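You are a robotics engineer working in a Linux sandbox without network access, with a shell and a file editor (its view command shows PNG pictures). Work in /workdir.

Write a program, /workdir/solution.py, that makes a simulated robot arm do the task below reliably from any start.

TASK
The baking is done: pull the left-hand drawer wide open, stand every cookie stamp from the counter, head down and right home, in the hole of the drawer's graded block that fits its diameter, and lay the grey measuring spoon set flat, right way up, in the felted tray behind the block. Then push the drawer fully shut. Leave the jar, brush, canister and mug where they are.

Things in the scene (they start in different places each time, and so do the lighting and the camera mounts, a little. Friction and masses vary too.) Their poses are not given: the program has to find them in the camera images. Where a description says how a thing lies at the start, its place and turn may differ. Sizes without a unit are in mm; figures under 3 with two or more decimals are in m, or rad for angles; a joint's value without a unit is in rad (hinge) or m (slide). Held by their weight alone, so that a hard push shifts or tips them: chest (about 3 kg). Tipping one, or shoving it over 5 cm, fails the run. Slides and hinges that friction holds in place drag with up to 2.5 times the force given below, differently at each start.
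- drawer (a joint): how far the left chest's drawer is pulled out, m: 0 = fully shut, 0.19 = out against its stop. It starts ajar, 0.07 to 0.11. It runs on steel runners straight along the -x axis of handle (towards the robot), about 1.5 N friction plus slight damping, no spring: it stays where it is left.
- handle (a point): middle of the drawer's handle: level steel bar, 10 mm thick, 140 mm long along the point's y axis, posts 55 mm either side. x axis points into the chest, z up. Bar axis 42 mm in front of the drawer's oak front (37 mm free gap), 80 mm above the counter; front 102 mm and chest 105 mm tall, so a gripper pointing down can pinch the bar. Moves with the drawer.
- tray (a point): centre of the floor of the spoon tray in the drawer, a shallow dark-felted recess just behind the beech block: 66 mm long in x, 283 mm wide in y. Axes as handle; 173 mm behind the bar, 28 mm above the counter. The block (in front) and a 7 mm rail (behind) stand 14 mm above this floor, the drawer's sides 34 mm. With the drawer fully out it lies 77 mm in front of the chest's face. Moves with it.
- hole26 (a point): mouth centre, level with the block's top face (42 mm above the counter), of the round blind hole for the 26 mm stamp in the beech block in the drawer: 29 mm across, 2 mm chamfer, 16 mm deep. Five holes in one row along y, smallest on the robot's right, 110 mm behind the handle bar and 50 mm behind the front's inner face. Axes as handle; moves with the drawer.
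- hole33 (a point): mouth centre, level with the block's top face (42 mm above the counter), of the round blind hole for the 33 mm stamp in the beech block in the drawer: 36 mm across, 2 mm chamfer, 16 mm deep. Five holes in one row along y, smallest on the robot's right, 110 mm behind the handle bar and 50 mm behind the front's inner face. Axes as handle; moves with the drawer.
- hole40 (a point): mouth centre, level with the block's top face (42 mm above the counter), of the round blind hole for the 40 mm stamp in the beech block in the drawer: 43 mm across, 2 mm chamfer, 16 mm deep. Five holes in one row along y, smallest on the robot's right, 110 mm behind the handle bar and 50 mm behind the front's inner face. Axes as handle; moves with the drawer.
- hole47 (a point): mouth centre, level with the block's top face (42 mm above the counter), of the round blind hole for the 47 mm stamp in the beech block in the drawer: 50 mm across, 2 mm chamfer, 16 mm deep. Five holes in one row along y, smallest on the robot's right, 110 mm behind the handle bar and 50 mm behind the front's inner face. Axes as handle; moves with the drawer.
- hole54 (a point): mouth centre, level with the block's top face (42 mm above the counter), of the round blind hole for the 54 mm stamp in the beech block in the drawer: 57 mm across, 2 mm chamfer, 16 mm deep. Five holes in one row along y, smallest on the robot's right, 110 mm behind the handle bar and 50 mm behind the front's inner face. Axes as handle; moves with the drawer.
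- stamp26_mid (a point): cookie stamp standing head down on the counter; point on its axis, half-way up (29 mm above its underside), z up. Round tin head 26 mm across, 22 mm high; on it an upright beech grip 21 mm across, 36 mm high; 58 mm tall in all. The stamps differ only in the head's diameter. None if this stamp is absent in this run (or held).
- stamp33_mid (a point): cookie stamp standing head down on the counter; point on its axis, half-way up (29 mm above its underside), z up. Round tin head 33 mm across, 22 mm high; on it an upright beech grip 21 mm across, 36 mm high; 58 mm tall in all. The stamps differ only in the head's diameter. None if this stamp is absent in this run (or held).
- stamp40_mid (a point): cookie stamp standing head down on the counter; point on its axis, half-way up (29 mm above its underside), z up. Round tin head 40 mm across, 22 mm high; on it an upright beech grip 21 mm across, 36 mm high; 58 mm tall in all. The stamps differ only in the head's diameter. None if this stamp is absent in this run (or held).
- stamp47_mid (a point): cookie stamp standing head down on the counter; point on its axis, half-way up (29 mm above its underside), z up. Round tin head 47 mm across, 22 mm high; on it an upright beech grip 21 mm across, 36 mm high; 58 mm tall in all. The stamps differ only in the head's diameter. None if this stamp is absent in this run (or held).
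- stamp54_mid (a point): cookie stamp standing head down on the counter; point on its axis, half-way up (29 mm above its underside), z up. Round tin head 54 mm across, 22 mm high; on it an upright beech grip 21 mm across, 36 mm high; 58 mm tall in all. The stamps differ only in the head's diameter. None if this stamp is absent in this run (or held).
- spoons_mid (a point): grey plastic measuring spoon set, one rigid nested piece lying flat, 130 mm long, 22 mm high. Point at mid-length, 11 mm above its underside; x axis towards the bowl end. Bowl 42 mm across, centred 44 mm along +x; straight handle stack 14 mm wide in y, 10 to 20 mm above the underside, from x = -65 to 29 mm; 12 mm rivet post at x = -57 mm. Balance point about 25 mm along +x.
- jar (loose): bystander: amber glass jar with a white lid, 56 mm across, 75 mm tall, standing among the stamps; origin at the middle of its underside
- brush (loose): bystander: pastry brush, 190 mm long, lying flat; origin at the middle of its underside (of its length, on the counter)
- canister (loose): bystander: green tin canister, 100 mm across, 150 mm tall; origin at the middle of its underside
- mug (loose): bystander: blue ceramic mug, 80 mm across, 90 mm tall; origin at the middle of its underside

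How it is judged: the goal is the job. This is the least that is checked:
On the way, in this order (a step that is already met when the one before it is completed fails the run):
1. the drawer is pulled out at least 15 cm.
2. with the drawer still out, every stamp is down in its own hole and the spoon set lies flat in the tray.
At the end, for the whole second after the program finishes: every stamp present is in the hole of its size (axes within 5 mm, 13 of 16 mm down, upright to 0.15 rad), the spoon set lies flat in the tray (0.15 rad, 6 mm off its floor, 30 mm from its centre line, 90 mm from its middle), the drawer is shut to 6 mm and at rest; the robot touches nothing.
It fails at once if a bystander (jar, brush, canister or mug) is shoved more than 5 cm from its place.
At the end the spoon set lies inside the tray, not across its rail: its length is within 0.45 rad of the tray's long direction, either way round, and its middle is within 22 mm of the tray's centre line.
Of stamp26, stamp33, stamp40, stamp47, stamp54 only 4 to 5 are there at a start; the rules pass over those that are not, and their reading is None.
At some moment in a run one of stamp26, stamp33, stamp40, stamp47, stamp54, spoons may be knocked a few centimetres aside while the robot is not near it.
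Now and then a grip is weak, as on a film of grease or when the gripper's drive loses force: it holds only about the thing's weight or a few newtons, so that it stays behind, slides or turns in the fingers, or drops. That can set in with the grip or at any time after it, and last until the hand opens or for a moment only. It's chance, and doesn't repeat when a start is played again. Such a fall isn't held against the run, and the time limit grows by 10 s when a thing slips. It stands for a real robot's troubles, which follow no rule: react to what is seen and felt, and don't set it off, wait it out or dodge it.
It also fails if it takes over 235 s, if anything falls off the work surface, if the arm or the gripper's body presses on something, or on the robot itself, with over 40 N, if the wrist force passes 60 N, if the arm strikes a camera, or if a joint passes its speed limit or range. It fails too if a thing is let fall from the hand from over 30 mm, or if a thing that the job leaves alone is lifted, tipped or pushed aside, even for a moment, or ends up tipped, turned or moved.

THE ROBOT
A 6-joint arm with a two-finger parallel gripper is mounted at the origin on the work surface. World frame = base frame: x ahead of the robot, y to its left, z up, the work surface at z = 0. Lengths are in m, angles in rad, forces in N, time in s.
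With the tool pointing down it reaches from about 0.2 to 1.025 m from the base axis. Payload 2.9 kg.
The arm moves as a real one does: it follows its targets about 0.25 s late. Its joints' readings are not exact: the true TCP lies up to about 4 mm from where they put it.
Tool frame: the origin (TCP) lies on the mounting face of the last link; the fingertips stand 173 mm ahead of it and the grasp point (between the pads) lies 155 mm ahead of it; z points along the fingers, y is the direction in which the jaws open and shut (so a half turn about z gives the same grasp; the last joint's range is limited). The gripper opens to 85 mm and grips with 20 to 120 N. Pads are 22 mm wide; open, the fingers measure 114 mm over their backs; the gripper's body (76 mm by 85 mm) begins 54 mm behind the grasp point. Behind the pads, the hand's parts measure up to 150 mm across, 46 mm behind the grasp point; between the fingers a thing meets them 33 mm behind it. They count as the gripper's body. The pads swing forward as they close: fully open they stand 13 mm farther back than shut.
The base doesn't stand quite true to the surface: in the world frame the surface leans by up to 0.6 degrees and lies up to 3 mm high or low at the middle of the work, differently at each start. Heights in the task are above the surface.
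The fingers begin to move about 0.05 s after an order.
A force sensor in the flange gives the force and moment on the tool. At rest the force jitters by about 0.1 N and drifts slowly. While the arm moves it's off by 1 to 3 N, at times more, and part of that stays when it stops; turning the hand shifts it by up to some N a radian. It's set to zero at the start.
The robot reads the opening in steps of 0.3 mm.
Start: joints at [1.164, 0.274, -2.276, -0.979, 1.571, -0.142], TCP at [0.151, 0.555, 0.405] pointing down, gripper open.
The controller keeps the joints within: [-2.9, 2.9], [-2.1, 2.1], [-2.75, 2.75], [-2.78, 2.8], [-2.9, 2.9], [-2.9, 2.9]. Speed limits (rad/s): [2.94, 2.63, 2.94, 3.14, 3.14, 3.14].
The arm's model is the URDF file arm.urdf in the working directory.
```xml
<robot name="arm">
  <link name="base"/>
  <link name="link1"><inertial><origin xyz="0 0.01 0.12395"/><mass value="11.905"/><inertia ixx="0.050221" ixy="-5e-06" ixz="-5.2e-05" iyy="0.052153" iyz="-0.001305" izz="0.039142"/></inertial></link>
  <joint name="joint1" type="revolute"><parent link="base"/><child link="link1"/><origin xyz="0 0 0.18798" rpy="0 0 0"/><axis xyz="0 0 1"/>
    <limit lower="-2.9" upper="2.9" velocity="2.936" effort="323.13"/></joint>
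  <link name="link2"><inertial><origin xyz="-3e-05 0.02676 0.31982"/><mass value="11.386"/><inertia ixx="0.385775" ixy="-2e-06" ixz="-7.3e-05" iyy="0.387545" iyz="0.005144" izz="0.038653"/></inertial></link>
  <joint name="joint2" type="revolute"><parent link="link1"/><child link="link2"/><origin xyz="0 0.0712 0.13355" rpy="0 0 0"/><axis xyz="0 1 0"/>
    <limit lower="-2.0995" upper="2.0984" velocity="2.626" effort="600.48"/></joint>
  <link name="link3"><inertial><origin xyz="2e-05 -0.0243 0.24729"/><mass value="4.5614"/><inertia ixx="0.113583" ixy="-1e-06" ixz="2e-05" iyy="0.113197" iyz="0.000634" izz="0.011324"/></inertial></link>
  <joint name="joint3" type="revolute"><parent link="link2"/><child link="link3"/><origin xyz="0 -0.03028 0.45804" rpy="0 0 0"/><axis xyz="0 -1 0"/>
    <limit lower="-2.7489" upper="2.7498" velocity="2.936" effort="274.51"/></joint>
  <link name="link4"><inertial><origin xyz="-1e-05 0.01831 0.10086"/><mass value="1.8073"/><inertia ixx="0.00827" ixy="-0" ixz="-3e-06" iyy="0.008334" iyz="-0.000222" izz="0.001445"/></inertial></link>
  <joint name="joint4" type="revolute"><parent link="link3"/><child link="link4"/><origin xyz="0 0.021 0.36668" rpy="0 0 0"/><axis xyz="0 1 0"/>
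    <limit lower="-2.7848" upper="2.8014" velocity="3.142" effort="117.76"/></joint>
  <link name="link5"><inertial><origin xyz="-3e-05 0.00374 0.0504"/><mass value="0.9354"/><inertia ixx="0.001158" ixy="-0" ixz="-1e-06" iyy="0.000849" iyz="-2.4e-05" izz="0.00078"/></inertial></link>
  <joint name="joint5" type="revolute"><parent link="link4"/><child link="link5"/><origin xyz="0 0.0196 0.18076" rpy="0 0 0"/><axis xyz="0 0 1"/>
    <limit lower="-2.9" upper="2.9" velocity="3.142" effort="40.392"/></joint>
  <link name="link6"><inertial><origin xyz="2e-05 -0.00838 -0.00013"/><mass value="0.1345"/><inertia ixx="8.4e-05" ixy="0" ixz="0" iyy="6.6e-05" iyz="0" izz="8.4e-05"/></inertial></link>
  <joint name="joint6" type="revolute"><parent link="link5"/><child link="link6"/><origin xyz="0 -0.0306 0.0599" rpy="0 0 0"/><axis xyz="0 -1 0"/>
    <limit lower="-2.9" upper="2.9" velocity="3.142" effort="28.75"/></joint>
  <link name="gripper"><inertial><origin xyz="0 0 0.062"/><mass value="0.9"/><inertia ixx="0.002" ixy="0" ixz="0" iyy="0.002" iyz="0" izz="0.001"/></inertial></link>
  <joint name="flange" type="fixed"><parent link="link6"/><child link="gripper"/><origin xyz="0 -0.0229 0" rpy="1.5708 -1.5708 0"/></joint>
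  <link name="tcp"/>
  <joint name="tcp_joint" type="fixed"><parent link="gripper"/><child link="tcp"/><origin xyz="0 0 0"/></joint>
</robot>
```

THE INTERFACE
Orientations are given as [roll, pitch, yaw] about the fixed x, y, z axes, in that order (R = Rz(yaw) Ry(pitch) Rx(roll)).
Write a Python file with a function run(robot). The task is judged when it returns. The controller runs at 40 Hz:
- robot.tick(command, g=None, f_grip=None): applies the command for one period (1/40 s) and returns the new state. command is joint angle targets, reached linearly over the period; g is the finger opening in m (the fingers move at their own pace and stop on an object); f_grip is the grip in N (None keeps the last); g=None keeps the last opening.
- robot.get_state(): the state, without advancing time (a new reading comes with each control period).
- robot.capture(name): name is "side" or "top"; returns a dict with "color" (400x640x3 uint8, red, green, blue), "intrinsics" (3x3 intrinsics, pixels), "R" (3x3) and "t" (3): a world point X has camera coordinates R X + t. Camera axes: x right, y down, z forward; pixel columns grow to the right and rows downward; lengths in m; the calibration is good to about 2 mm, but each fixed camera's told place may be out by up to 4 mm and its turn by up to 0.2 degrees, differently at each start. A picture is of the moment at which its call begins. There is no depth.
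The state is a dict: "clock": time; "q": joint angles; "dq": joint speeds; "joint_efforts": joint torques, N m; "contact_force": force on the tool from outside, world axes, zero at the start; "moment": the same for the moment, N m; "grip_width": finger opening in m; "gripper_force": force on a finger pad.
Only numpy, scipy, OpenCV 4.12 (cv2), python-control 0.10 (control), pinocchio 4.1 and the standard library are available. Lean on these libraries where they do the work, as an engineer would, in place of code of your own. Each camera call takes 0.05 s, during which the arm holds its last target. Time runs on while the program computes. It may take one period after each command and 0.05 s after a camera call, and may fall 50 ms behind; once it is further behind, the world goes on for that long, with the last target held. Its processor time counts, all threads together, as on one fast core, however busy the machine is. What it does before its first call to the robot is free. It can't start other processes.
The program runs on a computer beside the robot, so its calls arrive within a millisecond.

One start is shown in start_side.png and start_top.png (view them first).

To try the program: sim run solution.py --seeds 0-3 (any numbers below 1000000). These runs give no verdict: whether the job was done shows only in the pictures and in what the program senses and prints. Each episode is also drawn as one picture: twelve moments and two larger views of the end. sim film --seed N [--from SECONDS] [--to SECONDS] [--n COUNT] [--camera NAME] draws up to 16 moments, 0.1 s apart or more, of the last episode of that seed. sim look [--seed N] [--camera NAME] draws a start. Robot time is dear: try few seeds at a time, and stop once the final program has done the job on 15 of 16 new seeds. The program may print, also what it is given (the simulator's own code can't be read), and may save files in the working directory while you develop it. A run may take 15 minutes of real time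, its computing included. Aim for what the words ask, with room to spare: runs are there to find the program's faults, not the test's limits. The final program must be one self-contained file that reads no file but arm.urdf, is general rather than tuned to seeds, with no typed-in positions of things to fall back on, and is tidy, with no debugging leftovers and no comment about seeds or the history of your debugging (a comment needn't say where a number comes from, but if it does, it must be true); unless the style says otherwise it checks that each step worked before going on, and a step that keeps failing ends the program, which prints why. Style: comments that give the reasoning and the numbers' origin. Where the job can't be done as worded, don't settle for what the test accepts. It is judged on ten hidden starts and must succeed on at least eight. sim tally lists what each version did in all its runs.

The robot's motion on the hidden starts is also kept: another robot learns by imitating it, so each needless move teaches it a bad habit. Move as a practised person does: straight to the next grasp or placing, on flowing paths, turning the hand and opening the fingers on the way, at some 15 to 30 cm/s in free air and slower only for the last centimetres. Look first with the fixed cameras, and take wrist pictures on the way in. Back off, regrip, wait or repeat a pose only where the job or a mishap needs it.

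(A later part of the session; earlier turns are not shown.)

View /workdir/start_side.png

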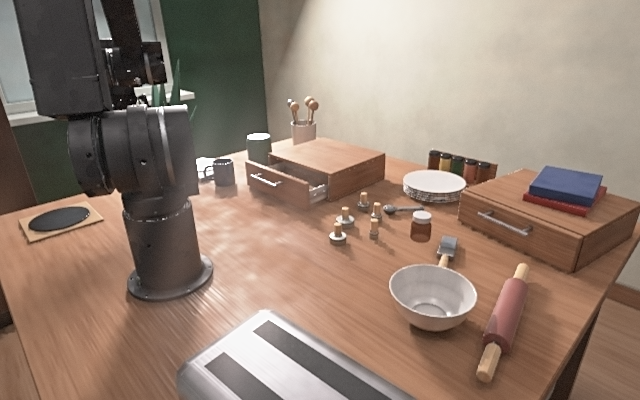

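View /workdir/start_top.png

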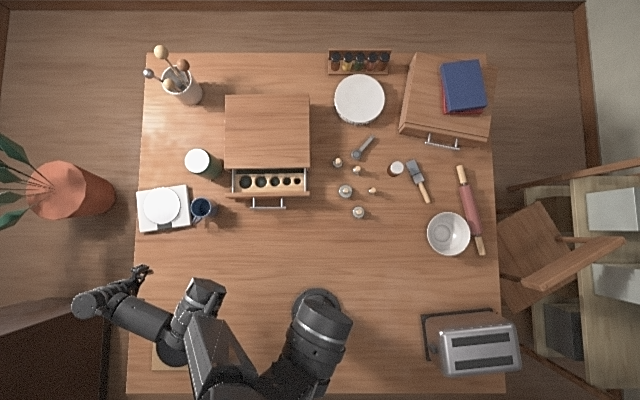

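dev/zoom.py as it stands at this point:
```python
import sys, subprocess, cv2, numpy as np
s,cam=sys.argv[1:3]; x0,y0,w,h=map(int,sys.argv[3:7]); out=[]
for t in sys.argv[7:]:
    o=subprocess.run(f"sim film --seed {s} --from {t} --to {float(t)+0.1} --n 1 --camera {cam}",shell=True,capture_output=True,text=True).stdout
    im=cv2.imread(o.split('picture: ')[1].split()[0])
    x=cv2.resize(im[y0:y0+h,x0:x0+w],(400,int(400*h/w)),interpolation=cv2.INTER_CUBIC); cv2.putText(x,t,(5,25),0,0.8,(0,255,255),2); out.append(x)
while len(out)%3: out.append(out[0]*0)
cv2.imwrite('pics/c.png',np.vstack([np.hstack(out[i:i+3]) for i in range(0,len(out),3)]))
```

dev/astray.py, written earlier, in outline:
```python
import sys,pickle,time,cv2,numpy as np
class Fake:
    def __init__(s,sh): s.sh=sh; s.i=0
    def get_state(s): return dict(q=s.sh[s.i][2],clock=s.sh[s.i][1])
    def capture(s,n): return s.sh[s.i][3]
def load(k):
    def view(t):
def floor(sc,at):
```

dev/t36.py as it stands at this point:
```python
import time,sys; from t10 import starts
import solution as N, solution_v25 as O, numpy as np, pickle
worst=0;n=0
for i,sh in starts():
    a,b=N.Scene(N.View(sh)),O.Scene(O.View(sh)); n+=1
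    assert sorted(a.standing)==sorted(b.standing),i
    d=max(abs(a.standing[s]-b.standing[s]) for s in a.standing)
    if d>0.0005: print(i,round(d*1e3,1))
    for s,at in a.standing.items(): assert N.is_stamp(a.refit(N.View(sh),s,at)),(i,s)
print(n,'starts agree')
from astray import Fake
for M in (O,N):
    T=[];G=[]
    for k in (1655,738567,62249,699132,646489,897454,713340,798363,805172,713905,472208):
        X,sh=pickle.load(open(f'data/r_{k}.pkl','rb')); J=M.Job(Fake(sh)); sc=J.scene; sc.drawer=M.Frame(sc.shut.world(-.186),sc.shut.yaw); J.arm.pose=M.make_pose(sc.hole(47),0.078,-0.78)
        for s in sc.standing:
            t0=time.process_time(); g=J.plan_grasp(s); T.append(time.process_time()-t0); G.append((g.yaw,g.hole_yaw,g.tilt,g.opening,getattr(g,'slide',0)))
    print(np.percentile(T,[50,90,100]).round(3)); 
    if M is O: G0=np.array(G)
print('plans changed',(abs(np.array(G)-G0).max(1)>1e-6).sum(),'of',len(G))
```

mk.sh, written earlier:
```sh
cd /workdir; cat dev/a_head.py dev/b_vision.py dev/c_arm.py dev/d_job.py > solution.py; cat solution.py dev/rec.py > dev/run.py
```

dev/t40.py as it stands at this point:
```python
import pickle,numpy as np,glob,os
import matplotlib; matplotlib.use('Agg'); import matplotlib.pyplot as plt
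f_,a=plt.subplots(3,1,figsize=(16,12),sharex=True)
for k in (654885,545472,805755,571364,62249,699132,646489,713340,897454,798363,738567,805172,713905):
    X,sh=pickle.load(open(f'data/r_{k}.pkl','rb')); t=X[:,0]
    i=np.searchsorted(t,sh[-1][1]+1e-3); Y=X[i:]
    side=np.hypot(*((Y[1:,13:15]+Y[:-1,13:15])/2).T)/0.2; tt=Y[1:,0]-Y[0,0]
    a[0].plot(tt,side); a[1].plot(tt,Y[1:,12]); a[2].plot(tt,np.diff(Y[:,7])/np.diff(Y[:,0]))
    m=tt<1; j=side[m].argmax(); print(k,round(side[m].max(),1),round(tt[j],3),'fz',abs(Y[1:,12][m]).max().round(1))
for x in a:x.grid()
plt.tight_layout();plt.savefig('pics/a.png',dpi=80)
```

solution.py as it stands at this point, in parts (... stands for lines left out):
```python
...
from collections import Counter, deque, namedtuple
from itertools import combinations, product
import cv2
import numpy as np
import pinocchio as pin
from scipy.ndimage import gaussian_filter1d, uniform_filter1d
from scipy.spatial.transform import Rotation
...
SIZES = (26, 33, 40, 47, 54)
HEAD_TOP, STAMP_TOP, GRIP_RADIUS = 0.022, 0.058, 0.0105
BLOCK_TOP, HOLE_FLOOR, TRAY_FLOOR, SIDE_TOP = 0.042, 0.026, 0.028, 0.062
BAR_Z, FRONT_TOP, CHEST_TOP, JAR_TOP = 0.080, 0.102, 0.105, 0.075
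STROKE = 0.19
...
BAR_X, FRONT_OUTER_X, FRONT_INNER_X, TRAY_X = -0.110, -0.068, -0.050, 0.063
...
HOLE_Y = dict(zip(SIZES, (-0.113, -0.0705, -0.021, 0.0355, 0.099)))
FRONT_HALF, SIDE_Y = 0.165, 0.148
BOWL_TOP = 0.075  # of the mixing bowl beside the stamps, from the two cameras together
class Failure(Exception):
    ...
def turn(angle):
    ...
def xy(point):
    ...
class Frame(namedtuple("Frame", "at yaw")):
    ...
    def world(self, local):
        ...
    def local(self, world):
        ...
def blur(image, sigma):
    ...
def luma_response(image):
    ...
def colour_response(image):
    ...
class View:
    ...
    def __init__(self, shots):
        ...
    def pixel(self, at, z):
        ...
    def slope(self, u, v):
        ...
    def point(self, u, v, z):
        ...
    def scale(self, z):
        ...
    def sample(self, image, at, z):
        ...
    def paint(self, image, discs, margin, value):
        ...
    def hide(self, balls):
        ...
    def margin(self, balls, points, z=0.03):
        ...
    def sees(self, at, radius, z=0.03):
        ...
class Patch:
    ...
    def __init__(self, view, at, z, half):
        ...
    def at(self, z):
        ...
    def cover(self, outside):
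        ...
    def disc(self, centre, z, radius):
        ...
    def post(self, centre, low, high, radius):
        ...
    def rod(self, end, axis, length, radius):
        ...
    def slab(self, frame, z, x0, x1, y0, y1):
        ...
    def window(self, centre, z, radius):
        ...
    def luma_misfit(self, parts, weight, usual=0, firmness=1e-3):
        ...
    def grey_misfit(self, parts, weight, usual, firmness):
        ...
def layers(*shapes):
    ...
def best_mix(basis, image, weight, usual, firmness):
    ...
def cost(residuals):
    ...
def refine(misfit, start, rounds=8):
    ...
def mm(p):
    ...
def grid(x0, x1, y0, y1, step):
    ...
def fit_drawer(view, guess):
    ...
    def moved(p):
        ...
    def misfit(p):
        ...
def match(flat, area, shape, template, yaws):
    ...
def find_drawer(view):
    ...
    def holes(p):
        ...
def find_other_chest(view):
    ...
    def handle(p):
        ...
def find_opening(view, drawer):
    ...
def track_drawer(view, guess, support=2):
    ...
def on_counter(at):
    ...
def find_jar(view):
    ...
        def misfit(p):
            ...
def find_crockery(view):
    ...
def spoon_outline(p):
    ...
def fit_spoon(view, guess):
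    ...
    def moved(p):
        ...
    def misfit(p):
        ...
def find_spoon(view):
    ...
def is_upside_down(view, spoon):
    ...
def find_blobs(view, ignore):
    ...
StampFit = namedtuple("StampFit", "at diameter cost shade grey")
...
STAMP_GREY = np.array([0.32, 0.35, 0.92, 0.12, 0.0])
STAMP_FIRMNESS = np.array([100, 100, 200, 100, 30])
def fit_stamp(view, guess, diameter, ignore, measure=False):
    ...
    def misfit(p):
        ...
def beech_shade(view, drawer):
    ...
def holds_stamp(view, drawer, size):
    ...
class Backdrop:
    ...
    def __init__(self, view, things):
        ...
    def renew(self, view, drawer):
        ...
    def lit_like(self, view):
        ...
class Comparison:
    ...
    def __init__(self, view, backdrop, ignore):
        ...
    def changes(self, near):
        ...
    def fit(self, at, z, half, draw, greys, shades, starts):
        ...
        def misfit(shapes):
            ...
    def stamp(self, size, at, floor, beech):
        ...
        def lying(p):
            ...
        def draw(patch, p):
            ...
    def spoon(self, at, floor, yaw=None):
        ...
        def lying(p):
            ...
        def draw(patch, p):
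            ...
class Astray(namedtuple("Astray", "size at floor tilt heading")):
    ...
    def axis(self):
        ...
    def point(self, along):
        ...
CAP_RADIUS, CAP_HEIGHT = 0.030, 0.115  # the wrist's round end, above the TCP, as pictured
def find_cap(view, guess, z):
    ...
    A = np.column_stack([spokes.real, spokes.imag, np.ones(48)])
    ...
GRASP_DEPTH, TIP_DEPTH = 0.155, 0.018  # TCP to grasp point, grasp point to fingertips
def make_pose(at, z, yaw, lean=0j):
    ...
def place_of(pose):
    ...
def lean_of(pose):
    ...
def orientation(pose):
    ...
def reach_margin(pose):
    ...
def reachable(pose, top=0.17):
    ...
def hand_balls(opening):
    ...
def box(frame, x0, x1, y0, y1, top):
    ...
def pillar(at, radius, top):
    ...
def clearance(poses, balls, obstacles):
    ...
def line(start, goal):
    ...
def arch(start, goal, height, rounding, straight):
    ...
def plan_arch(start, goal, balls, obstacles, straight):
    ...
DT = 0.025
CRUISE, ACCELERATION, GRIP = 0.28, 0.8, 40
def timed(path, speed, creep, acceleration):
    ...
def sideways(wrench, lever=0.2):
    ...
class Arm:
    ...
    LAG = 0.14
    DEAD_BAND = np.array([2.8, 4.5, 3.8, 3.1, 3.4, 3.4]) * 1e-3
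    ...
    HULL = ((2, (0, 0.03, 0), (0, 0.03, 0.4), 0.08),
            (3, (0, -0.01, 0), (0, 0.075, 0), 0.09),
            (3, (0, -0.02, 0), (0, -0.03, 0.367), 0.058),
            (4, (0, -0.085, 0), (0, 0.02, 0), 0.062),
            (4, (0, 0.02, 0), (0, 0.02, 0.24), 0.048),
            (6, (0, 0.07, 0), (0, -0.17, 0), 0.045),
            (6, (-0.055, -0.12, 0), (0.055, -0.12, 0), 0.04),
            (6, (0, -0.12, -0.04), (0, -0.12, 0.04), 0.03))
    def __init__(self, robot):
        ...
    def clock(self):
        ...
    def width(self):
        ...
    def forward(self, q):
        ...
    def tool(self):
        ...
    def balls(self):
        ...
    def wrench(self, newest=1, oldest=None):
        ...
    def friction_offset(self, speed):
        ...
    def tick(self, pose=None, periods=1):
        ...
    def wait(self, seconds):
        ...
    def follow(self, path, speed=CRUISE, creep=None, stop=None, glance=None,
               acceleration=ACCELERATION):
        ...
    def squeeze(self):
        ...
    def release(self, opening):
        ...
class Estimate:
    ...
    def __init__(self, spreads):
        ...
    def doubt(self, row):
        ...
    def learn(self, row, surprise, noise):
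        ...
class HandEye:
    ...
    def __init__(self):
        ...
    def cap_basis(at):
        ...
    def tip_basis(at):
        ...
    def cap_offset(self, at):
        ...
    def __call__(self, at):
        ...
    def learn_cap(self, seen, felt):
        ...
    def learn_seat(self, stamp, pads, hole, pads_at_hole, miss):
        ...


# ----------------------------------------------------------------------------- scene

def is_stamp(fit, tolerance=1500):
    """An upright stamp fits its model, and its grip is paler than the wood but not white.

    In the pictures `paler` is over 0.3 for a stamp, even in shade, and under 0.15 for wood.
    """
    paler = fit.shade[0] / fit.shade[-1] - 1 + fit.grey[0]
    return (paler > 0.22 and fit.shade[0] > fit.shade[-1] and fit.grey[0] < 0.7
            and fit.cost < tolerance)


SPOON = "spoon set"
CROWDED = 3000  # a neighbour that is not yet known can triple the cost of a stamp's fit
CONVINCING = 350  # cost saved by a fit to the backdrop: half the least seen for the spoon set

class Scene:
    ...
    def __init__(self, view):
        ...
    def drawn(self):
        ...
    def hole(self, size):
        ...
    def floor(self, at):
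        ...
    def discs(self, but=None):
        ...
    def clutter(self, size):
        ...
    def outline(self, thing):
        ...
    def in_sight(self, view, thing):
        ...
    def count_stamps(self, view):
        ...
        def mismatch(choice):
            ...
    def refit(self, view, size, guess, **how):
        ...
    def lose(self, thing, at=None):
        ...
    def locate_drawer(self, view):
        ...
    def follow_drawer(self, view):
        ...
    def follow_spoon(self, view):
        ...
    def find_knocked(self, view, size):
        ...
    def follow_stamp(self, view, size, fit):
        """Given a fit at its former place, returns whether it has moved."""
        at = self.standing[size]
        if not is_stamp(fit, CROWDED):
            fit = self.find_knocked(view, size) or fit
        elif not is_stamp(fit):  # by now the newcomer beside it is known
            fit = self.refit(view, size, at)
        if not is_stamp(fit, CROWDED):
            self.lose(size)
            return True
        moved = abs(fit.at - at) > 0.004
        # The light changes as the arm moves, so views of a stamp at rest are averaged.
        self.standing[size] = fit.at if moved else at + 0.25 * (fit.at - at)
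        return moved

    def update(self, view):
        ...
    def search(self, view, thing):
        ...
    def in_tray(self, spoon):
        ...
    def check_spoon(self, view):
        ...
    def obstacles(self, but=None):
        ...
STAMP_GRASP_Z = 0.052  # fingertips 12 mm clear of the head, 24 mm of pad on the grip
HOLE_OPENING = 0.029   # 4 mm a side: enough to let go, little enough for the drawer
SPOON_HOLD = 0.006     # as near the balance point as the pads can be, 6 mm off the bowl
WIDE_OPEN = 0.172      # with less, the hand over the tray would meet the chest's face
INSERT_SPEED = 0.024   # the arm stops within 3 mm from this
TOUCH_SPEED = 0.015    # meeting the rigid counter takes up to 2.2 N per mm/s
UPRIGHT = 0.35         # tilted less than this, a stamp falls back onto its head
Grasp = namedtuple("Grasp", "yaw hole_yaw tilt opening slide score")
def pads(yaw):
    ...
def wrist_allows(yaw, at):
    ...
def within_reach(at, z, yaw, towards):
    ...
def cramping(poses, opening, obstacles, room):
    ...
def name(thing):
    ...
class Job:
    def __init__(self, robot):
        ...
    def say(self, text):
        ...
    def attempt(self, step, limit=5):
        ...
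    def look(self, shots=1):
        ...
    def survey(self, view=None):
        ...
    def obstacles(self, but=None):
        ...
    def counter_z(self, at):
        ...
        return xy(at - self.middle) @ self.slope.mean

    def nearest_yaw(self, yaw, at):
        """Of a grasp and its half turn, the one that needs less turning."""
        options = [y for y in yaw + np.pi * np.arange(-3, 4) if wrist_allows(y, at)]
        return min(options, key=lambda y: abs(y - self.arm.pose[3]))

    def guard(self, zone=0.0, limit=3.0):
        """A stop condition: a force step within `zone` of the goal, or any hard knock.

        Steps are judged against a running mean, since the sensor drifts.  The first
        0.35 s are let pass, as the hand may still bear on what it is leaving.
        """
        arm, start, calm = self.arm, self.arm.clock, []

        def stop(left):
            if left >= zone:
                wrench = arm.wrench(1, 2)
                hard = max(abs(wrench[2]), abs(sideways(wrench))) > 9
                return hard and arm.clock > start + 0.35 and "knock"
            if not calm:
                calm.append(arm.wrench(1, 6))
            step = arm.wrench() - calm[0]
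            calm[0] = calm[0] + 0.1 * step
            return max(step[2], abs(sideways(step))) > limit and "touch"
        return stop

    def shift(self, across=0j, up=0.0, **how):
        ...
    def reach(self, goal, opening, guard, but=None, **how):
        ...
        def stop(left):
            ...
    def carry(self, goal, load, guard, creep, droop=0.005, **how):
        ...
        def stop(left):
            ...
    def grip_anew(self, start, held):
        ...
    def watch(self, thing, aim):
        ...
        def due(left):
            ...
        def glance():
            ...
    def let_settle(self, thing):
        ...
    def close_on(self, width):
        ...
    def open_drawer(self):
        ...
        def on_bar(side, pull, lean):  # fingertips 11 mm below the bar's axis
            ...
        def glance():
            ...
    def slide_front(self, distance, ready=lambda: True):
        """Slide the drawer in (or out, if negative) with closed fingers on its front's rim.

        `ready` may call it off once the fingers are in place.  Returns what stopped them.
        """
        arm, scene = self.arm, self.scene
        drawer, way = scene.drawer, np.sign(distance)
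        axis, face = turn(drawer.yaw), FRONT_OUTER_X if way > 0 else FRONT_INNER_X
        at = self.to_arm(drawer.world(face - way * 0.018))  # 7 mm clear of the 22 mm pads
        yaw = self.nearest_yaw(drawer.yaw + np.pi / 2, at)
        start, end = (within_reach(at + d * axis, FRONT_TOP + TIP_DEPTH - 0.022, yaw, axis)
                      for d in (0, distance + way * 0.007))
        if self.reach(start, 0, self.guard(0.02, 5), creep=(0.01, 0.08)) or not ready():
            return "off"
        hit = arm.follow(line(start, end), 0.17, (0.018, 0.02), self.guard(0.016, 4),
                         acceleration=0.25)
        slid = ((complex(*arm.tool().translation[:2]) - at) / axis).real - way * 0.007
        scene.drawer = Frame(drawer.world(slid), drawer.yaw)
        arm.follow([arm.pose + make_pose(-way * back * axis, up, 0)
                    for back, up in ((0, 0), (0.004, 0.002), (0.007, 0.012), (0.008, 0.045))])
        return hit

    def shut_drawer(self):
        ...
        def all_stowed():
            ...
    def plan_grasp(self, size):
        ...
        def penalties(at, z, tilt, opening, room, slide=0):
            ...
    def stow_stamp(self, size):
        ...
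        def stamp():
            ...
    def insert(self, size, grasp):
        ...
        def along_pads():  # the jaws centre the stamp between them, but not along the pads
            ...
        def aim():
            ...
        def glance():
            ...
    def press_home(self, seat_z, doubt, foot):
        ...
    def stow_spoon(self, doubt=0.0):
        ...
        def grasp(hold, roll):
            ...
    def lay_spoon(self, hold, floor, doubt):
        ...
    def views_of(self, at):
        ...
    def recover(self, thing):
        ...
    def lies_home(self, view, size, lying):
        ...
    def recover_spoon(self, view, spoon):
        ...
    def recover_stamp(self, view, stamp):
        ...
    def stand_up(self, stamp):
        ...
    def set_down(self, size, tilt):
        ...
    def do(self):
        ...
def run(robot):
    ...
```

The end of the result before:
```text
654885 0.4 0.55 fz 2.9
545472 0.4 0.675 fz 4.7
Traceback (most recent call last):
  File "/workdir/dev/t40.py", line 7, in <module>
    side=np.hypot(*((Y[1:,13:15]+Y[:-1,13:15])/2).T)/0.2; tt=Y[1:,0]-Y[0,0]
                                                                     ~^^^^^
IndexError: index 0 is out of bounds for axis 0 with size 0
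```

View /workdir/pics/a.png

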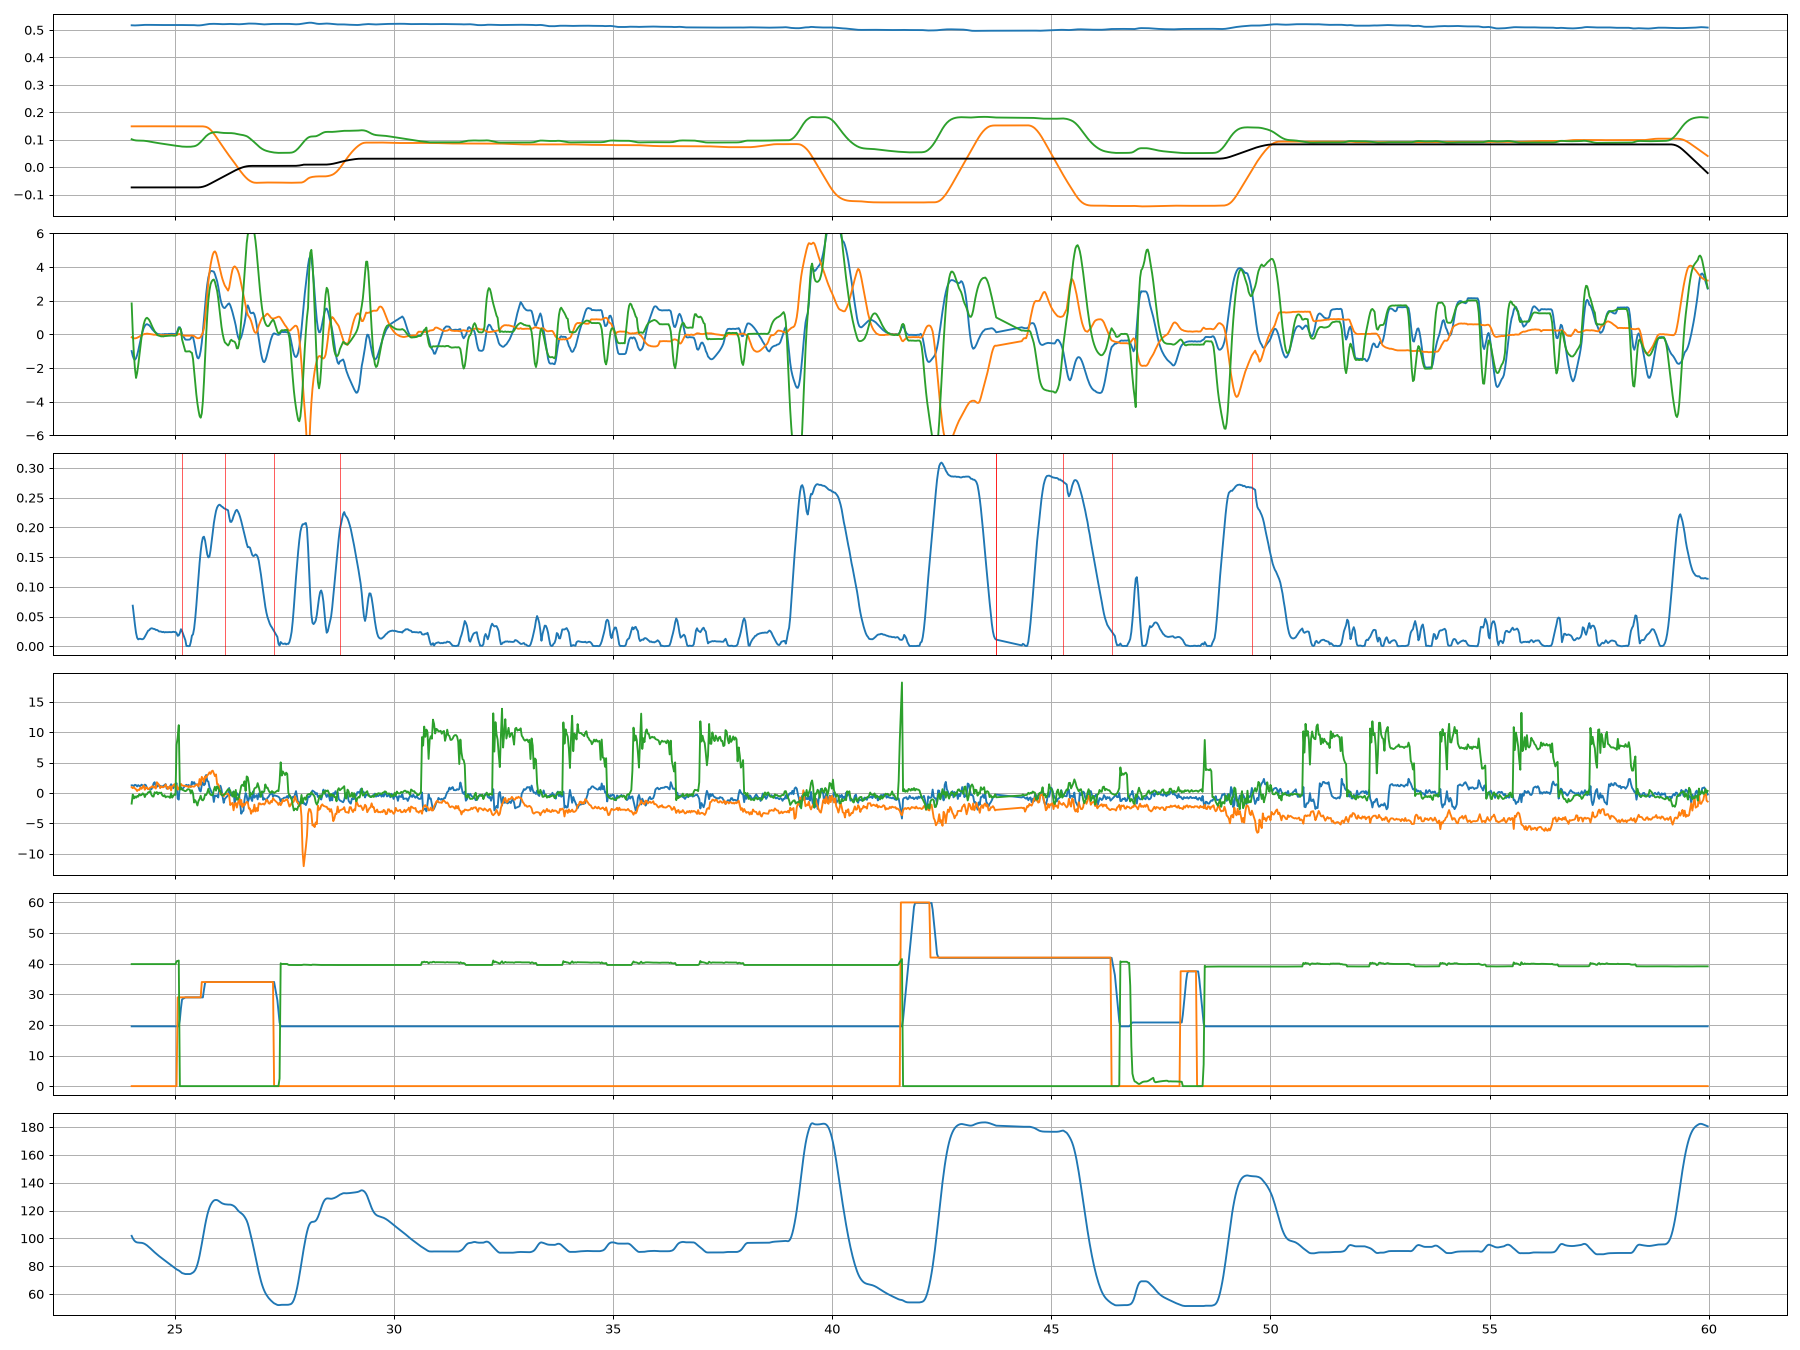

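```bash
cd /workdir; sed -i 's/(654885,545472,805755,571364,62249,/(62249,/; s/; Y=X\[i:\]/; Y=X[i:]\n    if len(Y)<20: continue/' dev/t40.py; python3 dev/t40.py
```

View /workdir/pics/a.png

```text
62249 4.5 0.425 fz 4.6
699132 4.6 0.4 fz 3.1
646489 2.6 0.75 fz 5.9
713340 3.8 0.75 fz 3.7
897454 5.9 0.375 fz 6.4
798363 5.7 0.375 fz 5.3
738567 4.7 0.4 fz 4.3
805172 3.8 0.425 fz 4.2
713905 4.4 0.725 fz 2.7
```

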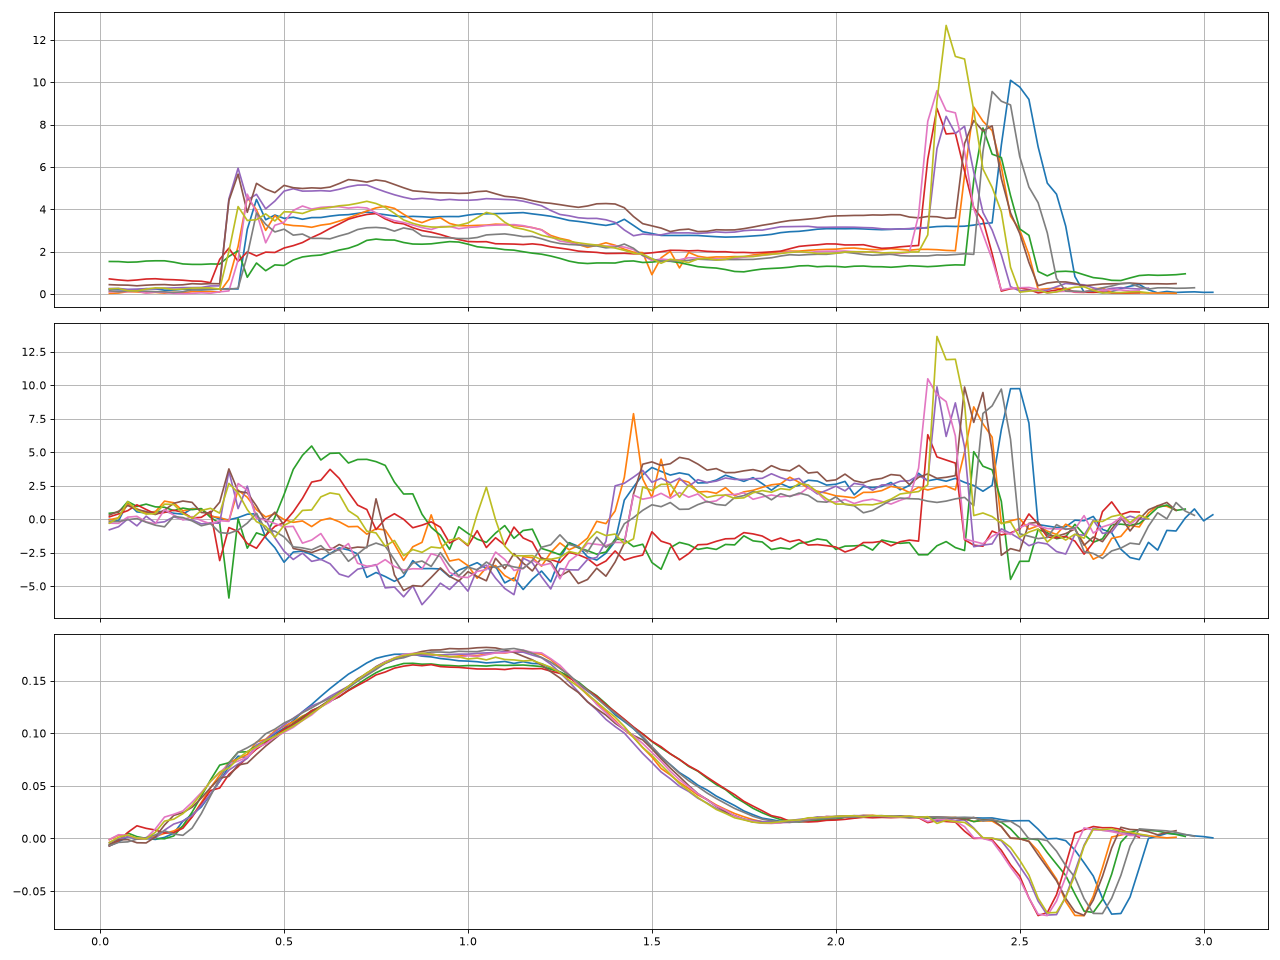

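```bash
cd /workdir; python3 dev/zoom.py 601 top 270 140 180 150 12.8 13.6 13.9 14.2 14.5 16.2; cp pics/c.png pics/c1.png; python3 dev/zoom.py 604 top 270 140 180 150 35.7 36.4 36.7 37.0 37.3 38.8; cp pics/c.png pics/c2.png; python3 -c "
import cv2,numpy as np
cv2.imwrite('pics/c.png',np.vstack([cv2.imread('pics/c1.png'),cv2.imread('pics/c2.png')]))"; sim run dev/run.py --seeds 600 2>&1 | cut -c1-160
```

View /workdir/pics/c.png

```text
seed 600: ran (57.21 s, 0.16 s of it while the program computed)
  peaks (forces smoothed over 0.04 s; joint_speed as a share of its limit): {'wrist_N': 15.77, 'joint_speed': 0.47}
  printed:
      0.0 s  stamps on the counter: [26, 33, 40, 47, 54]
      4.5 s  handle drawn out to 150 mm
            front touch 154.4 172.4
            front False 172.4 185.8
     13.6 s  the grip has gone weak
            miss (2.1-1.6j)
     19.4 s  54 mm stamp seated
     19.4 s  moved: 47 mm stamp
            miss (0.2-0.1j)
     26.7 s  47 mm stamp seated
            miss (0.1+0.1j)
     34.2 s  40 mm stamp seated
            miss (-0.9-0.1j)
     39.3 s  33 mm stamp seated
            miss (-0.2+0.7j)
     45.2 s  26 mm stamp seated
     50.8 s  spoon set laid in the tray
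            front touch 188.1 -1.3
     55.9 s  the drawer is shut
    rec 609469
seed 600 drawn, picture: /workdir/pics/film_92_600.png
1 run
```

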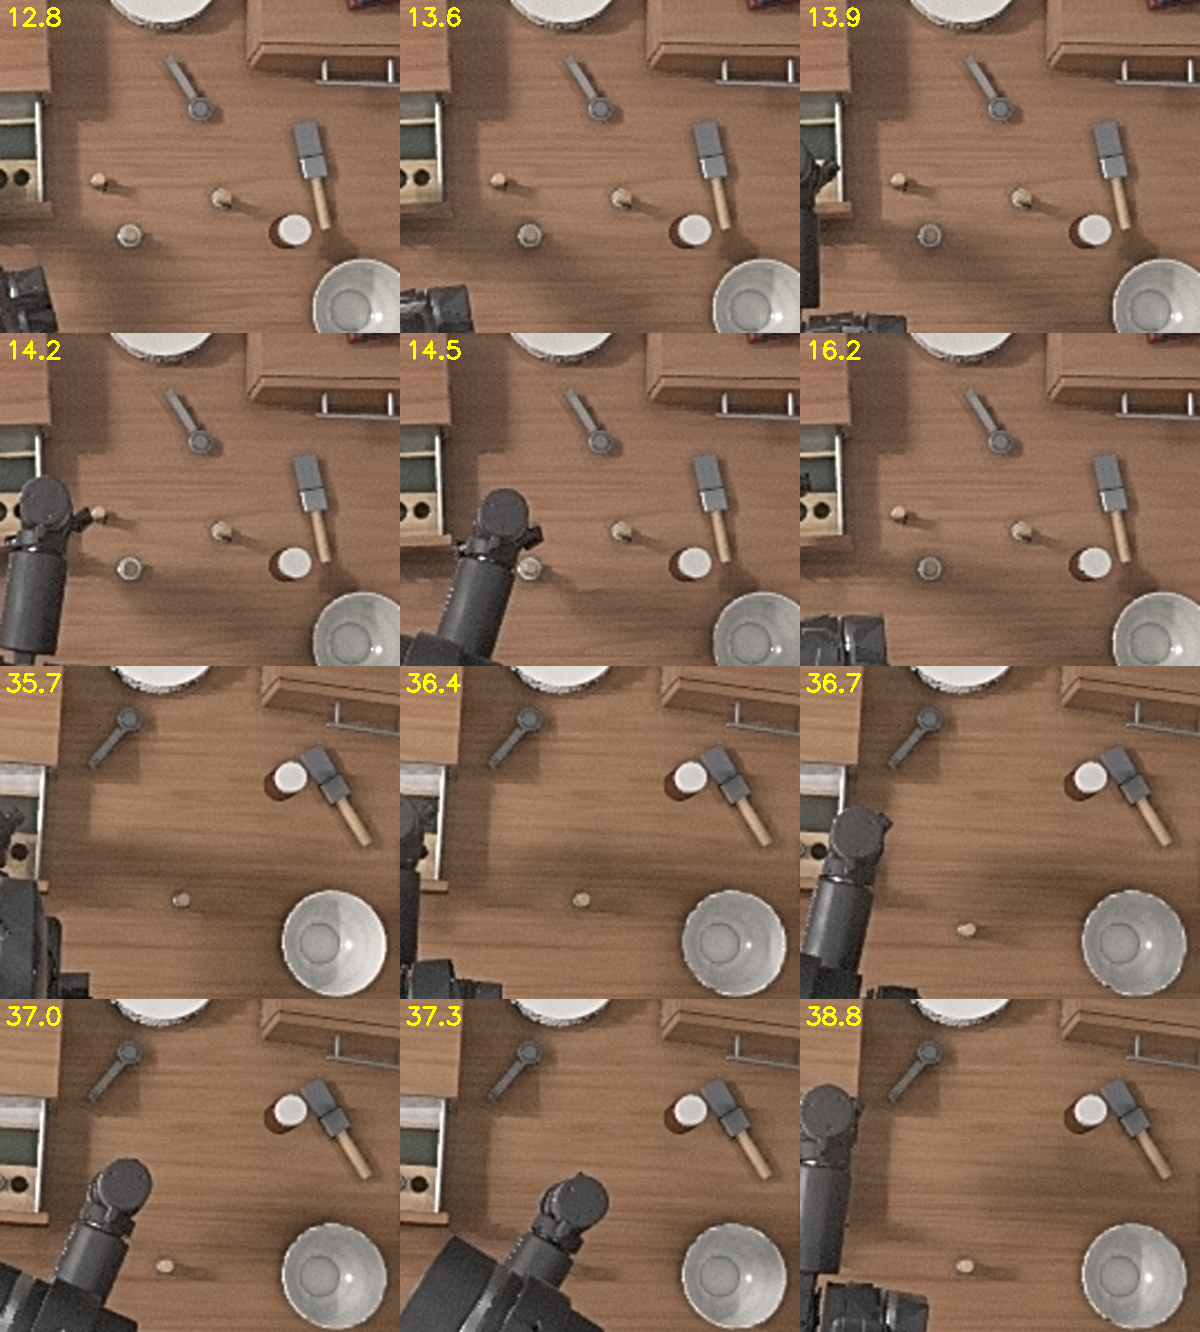

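```bash
cd /workdir; sim run dev/run.py --seeds 601 2>&1 | cut -c1-160 | tee /tmp/l.txt; K=$(awk '/rec /{print $2}' /tmp/l.txt); cat > dev/t41.py <<E
from astray import *
import solution
R=[]
for k in ($K,609469,1655,738567,62249,699132,646489,897454,713340,798363,654885,545472,805755,571364,805172,713905,472208):
    X,sh=pickle.load(open(f'data/r_{k}.pkl','rb')); J,view=load(k); sc=J.scene; sc.drawer=Frame(sc.shut.world(-.186),sc.shut.yaw)
    op=X[:,18]; js=np.where((op[1:]==0)&(op[:-1]>.03)&(abs(X[1:,3]-.052)<.002))[0]
    start=dict(sc.standing); pick={}
    for s,a in start.items():
        for j in js:
            if abs(complex(*X[j,1:3])-a)<.012: pick.setdefault(s,X[j,0])
    for i in range(5,len(sh)):
        if sh[i][0]!='top' or sh[i][1]==sh[i-1][1]: continue
        v=view(i); t=sh[i][1]; sc.standing={s:a for s,a in start.items() if pick.get(s,99)>t}
        if t>max(pick.values())+7: sc.spoon=None
        for s,a in start.items():
            if s not in pick or pick[s]<t<pick[s]+6: continue
            if v.sample(v.hidden,a+.03*turn(np.arange(12)*np.pi/6),.03).any(): continue
            f=sc.refit(v,s,a); here=t<pick[s]
            R.append((k,t,s,here,is_stamp(f,CROWDED),abs(f.at-a)*1e3,f.cost,f.shade[0]/f.shade[-1],f.shade[2]/f.shade[-1],f.grey[0],f.grey[2],f.grey[-1],v.sample(v.grey,a+(s/2e3-.006)*turn(np.arange(12)*np.pi/6),.022).mean()-np.median(v.sample(v.grey,a+(s/2e3+.014)*turn(np.arange(12)*np.pi/6),.01))))
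R=np.array(R,float); np.save('data/still.npy',R); np.set_printoptions(suppress=True,precision=2,linewidth=170)
H=R[R[:,3]==1]; A=R[R[:,3]==0]; print(len(H),len(A))
print('k t size here is shift cost grip/wood head/wood g0 g2 gbg ring')
print(H[(H[:,4]==0)|(H[:,5]>3)]); print('absent but stamp'); print(A[A[:,4]==1])
for s in SIZES: print(s,'here',np.percentile(H[H[:,2]==s][:,12],[0,5,50]),'gone',np.percentile(A[A[:,2]==s][:,12],[50,95,100]), 'g0+g2 here',(H[H[:,2]==s][:,9:11].sum(1)).min().round(2),'gone',(A[A[:,2]==s][:,9:11].sum(1)).max().round(2))
E
python3 dev/t41.py | grep -v "stamps on"
```

```text
seed 601: ran (45.8 s, 0.38 s of it while the program computed)
  peaks (forces smoothed over 0.04 s; joint_speed as a share of its limit): {'wrist_N': 16.0, 'joint_speed': 0.54}
  printed:
      0.0 s  stamps on the counter: [26, 33, 40, 47]
      4.9 s  handle drawn out to 186 mm
            miss (0.2-0.1j)
     12.7 s  47 mm stamp seated
     14.2 s  moved: 40 mm stamp
            search 40 [40.   +0.j     0.4  -0.117j  0.   +0.j     0.   +0.j    -0.584+0.j   ]
     16.2 s  found the 40 mm stamp
            miss (-0.4+0.4j)
     22.1 s  40 mm stamp seated
            miss (-0.1-0j)
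     28.4 s  33 mm stamp seated
            miss (-0.6+0.2j)
     33.2 s  26 mm stamp seated
     39.5 s  spoon set laid in the tray
            front touch 182.5 -0.5
     44.5 s  the drawer is shut
    rec 714480
seed 601 drawn, picture: /workdir/pics/film_93_601.png
1 run
500 429
k t size here is shift cost grip/wood head/wood g0 g2 gbg ring
[[714480.       10.44     26.        1.        1.        3.07    451.04      1.15      1.05      0.34      0.92     -0.02      0.29]
 [714480.       14.17     40.        1.        0.        0.17    523.51      0.97      1.34      0.34      0.95      0.02      0.53]
 [609469.       22.63     33.        1.        1.        3.03    970.71      1.88      1.29      0.36      0.94     -0.02      0.42]
 [609469.       35.06     26.        1.        1.        3.7     450.62      1.26      0.79      0.24      0.91     -0.01      0.16]
 [654885.        7.17     26.        1.        1.        3.24    834.47      1.47      0.8       0.24      0.92     -0.05      0.21]
 [654885.       11.07     26.        1.        1.        4.      795.36      1.5       0.78      0.27      0.92     -0.01      0.22]
 [654885.       18.64     26.        1.        1.        3.51    848.02      1.59      0.77      0.27      0.92     -0.02      0.24]
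 [472208.       18.28     26.        1.        0.        1.11    398.27      0.96      1.29      0.24      0.92     -0.01      0.22]]
absent but stamp
[]
26 here [0.06 0.16 0.26] gone [0.   0.01 0.01] g0+g2 here 1.01 gone 0.99
33 here [0.3  0.33 0.43] gone [0.   0.02 0.03] g0+g2 here 1.08 gone 0.88
40 here [0.32 0.38 0.51] gone [-0.    0.02  0.02] g0+g2 here 1.01 gone 0.79
47 here [0.48 0.53 0.61] gone [-0.    0.01  0.02] g0+g2 here 1.05 gone 0.54
54 here [0.6  0.62 0.69] gone [-0.    0.02  0.07] g0+g2 here 1.14 gone 0.37
```

```bash
cd /workdir; python3 - <<'E'
import numpy as np
np.set_printoptions(suppress=True,precision=2,linewidth=170)
R=np.load('data/still.npy'); H=R[R[:,3]==1]; A=R[R[:,3]==0]
P=lambda M:M[:,7]-1+M[:,9]
print('here paler',np.sort(P(H))[:10],'ratio',np.sort(H[:,7])[:8]); print('gone paler',np.sort(P(A))[-10:]); print(A[np.argsort(-P(A))[:5]])
print('shift here',np.percentile(H[:,5],[50,90,99,100]))
E
```

```text
here paler [0.21 0.26 0.29 0.3  0.3  0.3  0.3  0.31 0.32 0.34] ratio [0.96 0.97 1.04 1.09 1.11 1.12 1.12 1.12]
gone paler [0.11 0.12 0.13 0.13 0.14 0.15 0.15 0.16 0.17 0.19]
[[609469.       47.68     40.        0.        0.        4.66   1480.63      1.08      1.        0.12      0.67     -0.08      0.02]
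 [609469.       37.36     40.        0.        0.        3.12   1420.12      1.06      0.99      0.11      0.66     -0.08      0.01]
 [609469.       36.36     40.        0.        0.        2.24   1449.72      1.06      1.        0.1       0.61     -0.05      0.01]
 [609469.       40.66     40.        0.        0.        4.51   1399.69      1.03      0.99      0.12      0.67     -0.09      0.02]
 [609469.       46.01     40.        0.        0.        4.08   1419.03      1.04      0.99      0.12      0.67     -0.09      0.01]]
shift here [0.38 1.71 3.03 4.  ]
```

```bash
cd /workdir; python3 - <<'E'
import numpy as np
R=np.load('data/still.npy'); H=R[R[:,3]==1]; A=R[R[:,3]==0]
P=lambda M:np.maximum(M[:,7],1)-1+M[:,9]
print('here',np.sort(P(H))[:5].round(2),'gone',np.sort(P(A))[-8:].round(2))
p='dev/d_job.py'; s=open(p).read()
def rep(a,b):
    global s
    assert s.count(a)==1,a
    s=s.replace(a,b)
rep('''    In the pictures `paler` is over 0.3 for a stamp, even in shade, and under 0.15 for wood.
    """
    paler = fit.shade[0] / fit.shade[-1] - 1 + fit.grey[0]
    return (paler > 0.22 and fit.shade[0] > fit.shade[-1] and fit.grey[0] < 0.7
            and fit.cost < tolerance)
''','''    In the pictures `paler` is over 0.23 for a stamp and under 0.2 for wood; in the arm's
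    shadow a grip can be a little darker than the wood around it.
    """
    brightness = fit.shade[0] / fit.shade[-1]
    paler = max(brightness - 1, 0) + fit.grey[0]
    return paler > 0.22 and brightness > 0.88 and fit.grey[0] < 0.7 and fit.cost < tolerance
''')
rep('''        moved = abs(fit.at - at) > 0.004
        # The light changes as the arm moves, so views of a stamp at rest are averaged.
''','''        # The arm's shadow shifts the fit by up to 4 mm, so views of a stamp at rest are averaged.
        moved = abs(fit.at - at) > 0.006
''')
rep("def guard(self, zone=0.0, limit=3.0):","def guard(self, zone=0.0, limit=3.0, grace=0.35):")
rep('''The first
        0.35 s are let pass, as the hand may still bear on what it is leaving.''','''The first
        `grace` seconds are let pass, as the hand may still bear on what it is leaving.''')
rep("start + 0.35 and","start + grace and")
rep('''        hit = arm.follow(line(start, end), 0.17, (0.018, 0.02), self.guard(0.016, 4),
                         acceleration=0.25)
''','''        # The jolt of taking up the drawer is no jam, and only a push is meant to end in a touch.
        guard = self.guard(0.016 * (way > 0), 4, grace=0.8)
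        hit = arm.follow(line(start, end), 0.17, (0.018, 0.02), guard, acceleration=0.25)
''')
open(p,'w').write(s)
E
sh dev/mk.sh; awk 'length>100' solution.py; python3 dev/t41.py | grep -v "stamps on" | head -14; python3 dev/t36.py | grep -v "stamps on"; python3 dev/t35.py 2>&1| tail -4
```

```text
here [0.24 0.26 0.29 0.3  0.3 ] gone [0.13 0.13 0.14 0.15 0.15 0.16 0.17 0.19]
500 429
k t size here is shift cost grip/wood head/wood g0 g2 gbg ring
[[714480.       10.44     26.        1.        1.        3.07    451.04      1.15      1.05      0.34      0.92     -0.02      0.29]
 [609469.       22.63     33.        1.        1.        3.03    970.71      1.88      1.29      0.36      0.94     -0.02      0.42]
 [609469.       35.06     26.        1.        1.        3.7     450.62      1.26      0.79      0.24      0.91     -0.01      0.16]
 [654885.        7.17     26.        1.        1.        3.24    834.47      1.47      0.8       0.24      0.92     -0.05      0.21]
 [654885.       11.07     26.        1.        1.        4.      795.36      1.5       0.78      0.27      0.92     -0.01      0.22]
 [654885.       18.64     26.        1.        1.        3.51    848.02      1.59      0.77      0.27      0.92     -0.02      0.24]]
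absent but stamp
[]
26 here [0.06 0.16 0.26] gone [0.   0.01 0.01] g0+g2 here 1.01 gone 0.99
33 here [0.3  0.33 0.43] gone [0.   0.02 0.03] g0+g2 here 1.08 gone 0.88
40 here [0.32 0.38 0.51] gone [-0.    0.02  0.02] g0+g2 here 1.01 gone 0.79
47 here [0.48 0.53 0.61] gone [-0.    0.01  0.02] g0+g2 here 1.05 gone 0.54
84 starts agree
[0.003 0.014 0.021]
[0.003 0.021 0.026]
plans changed 0 of 45
  0.0 s  stamps on the counter: [26, 40, 47, 54]
  0.0 s  stamps on the counter: [33, 40, 47, 54]
  0.0 s  stamps on the counter: [26, 33, 40, 47, 54]
1585 0
```

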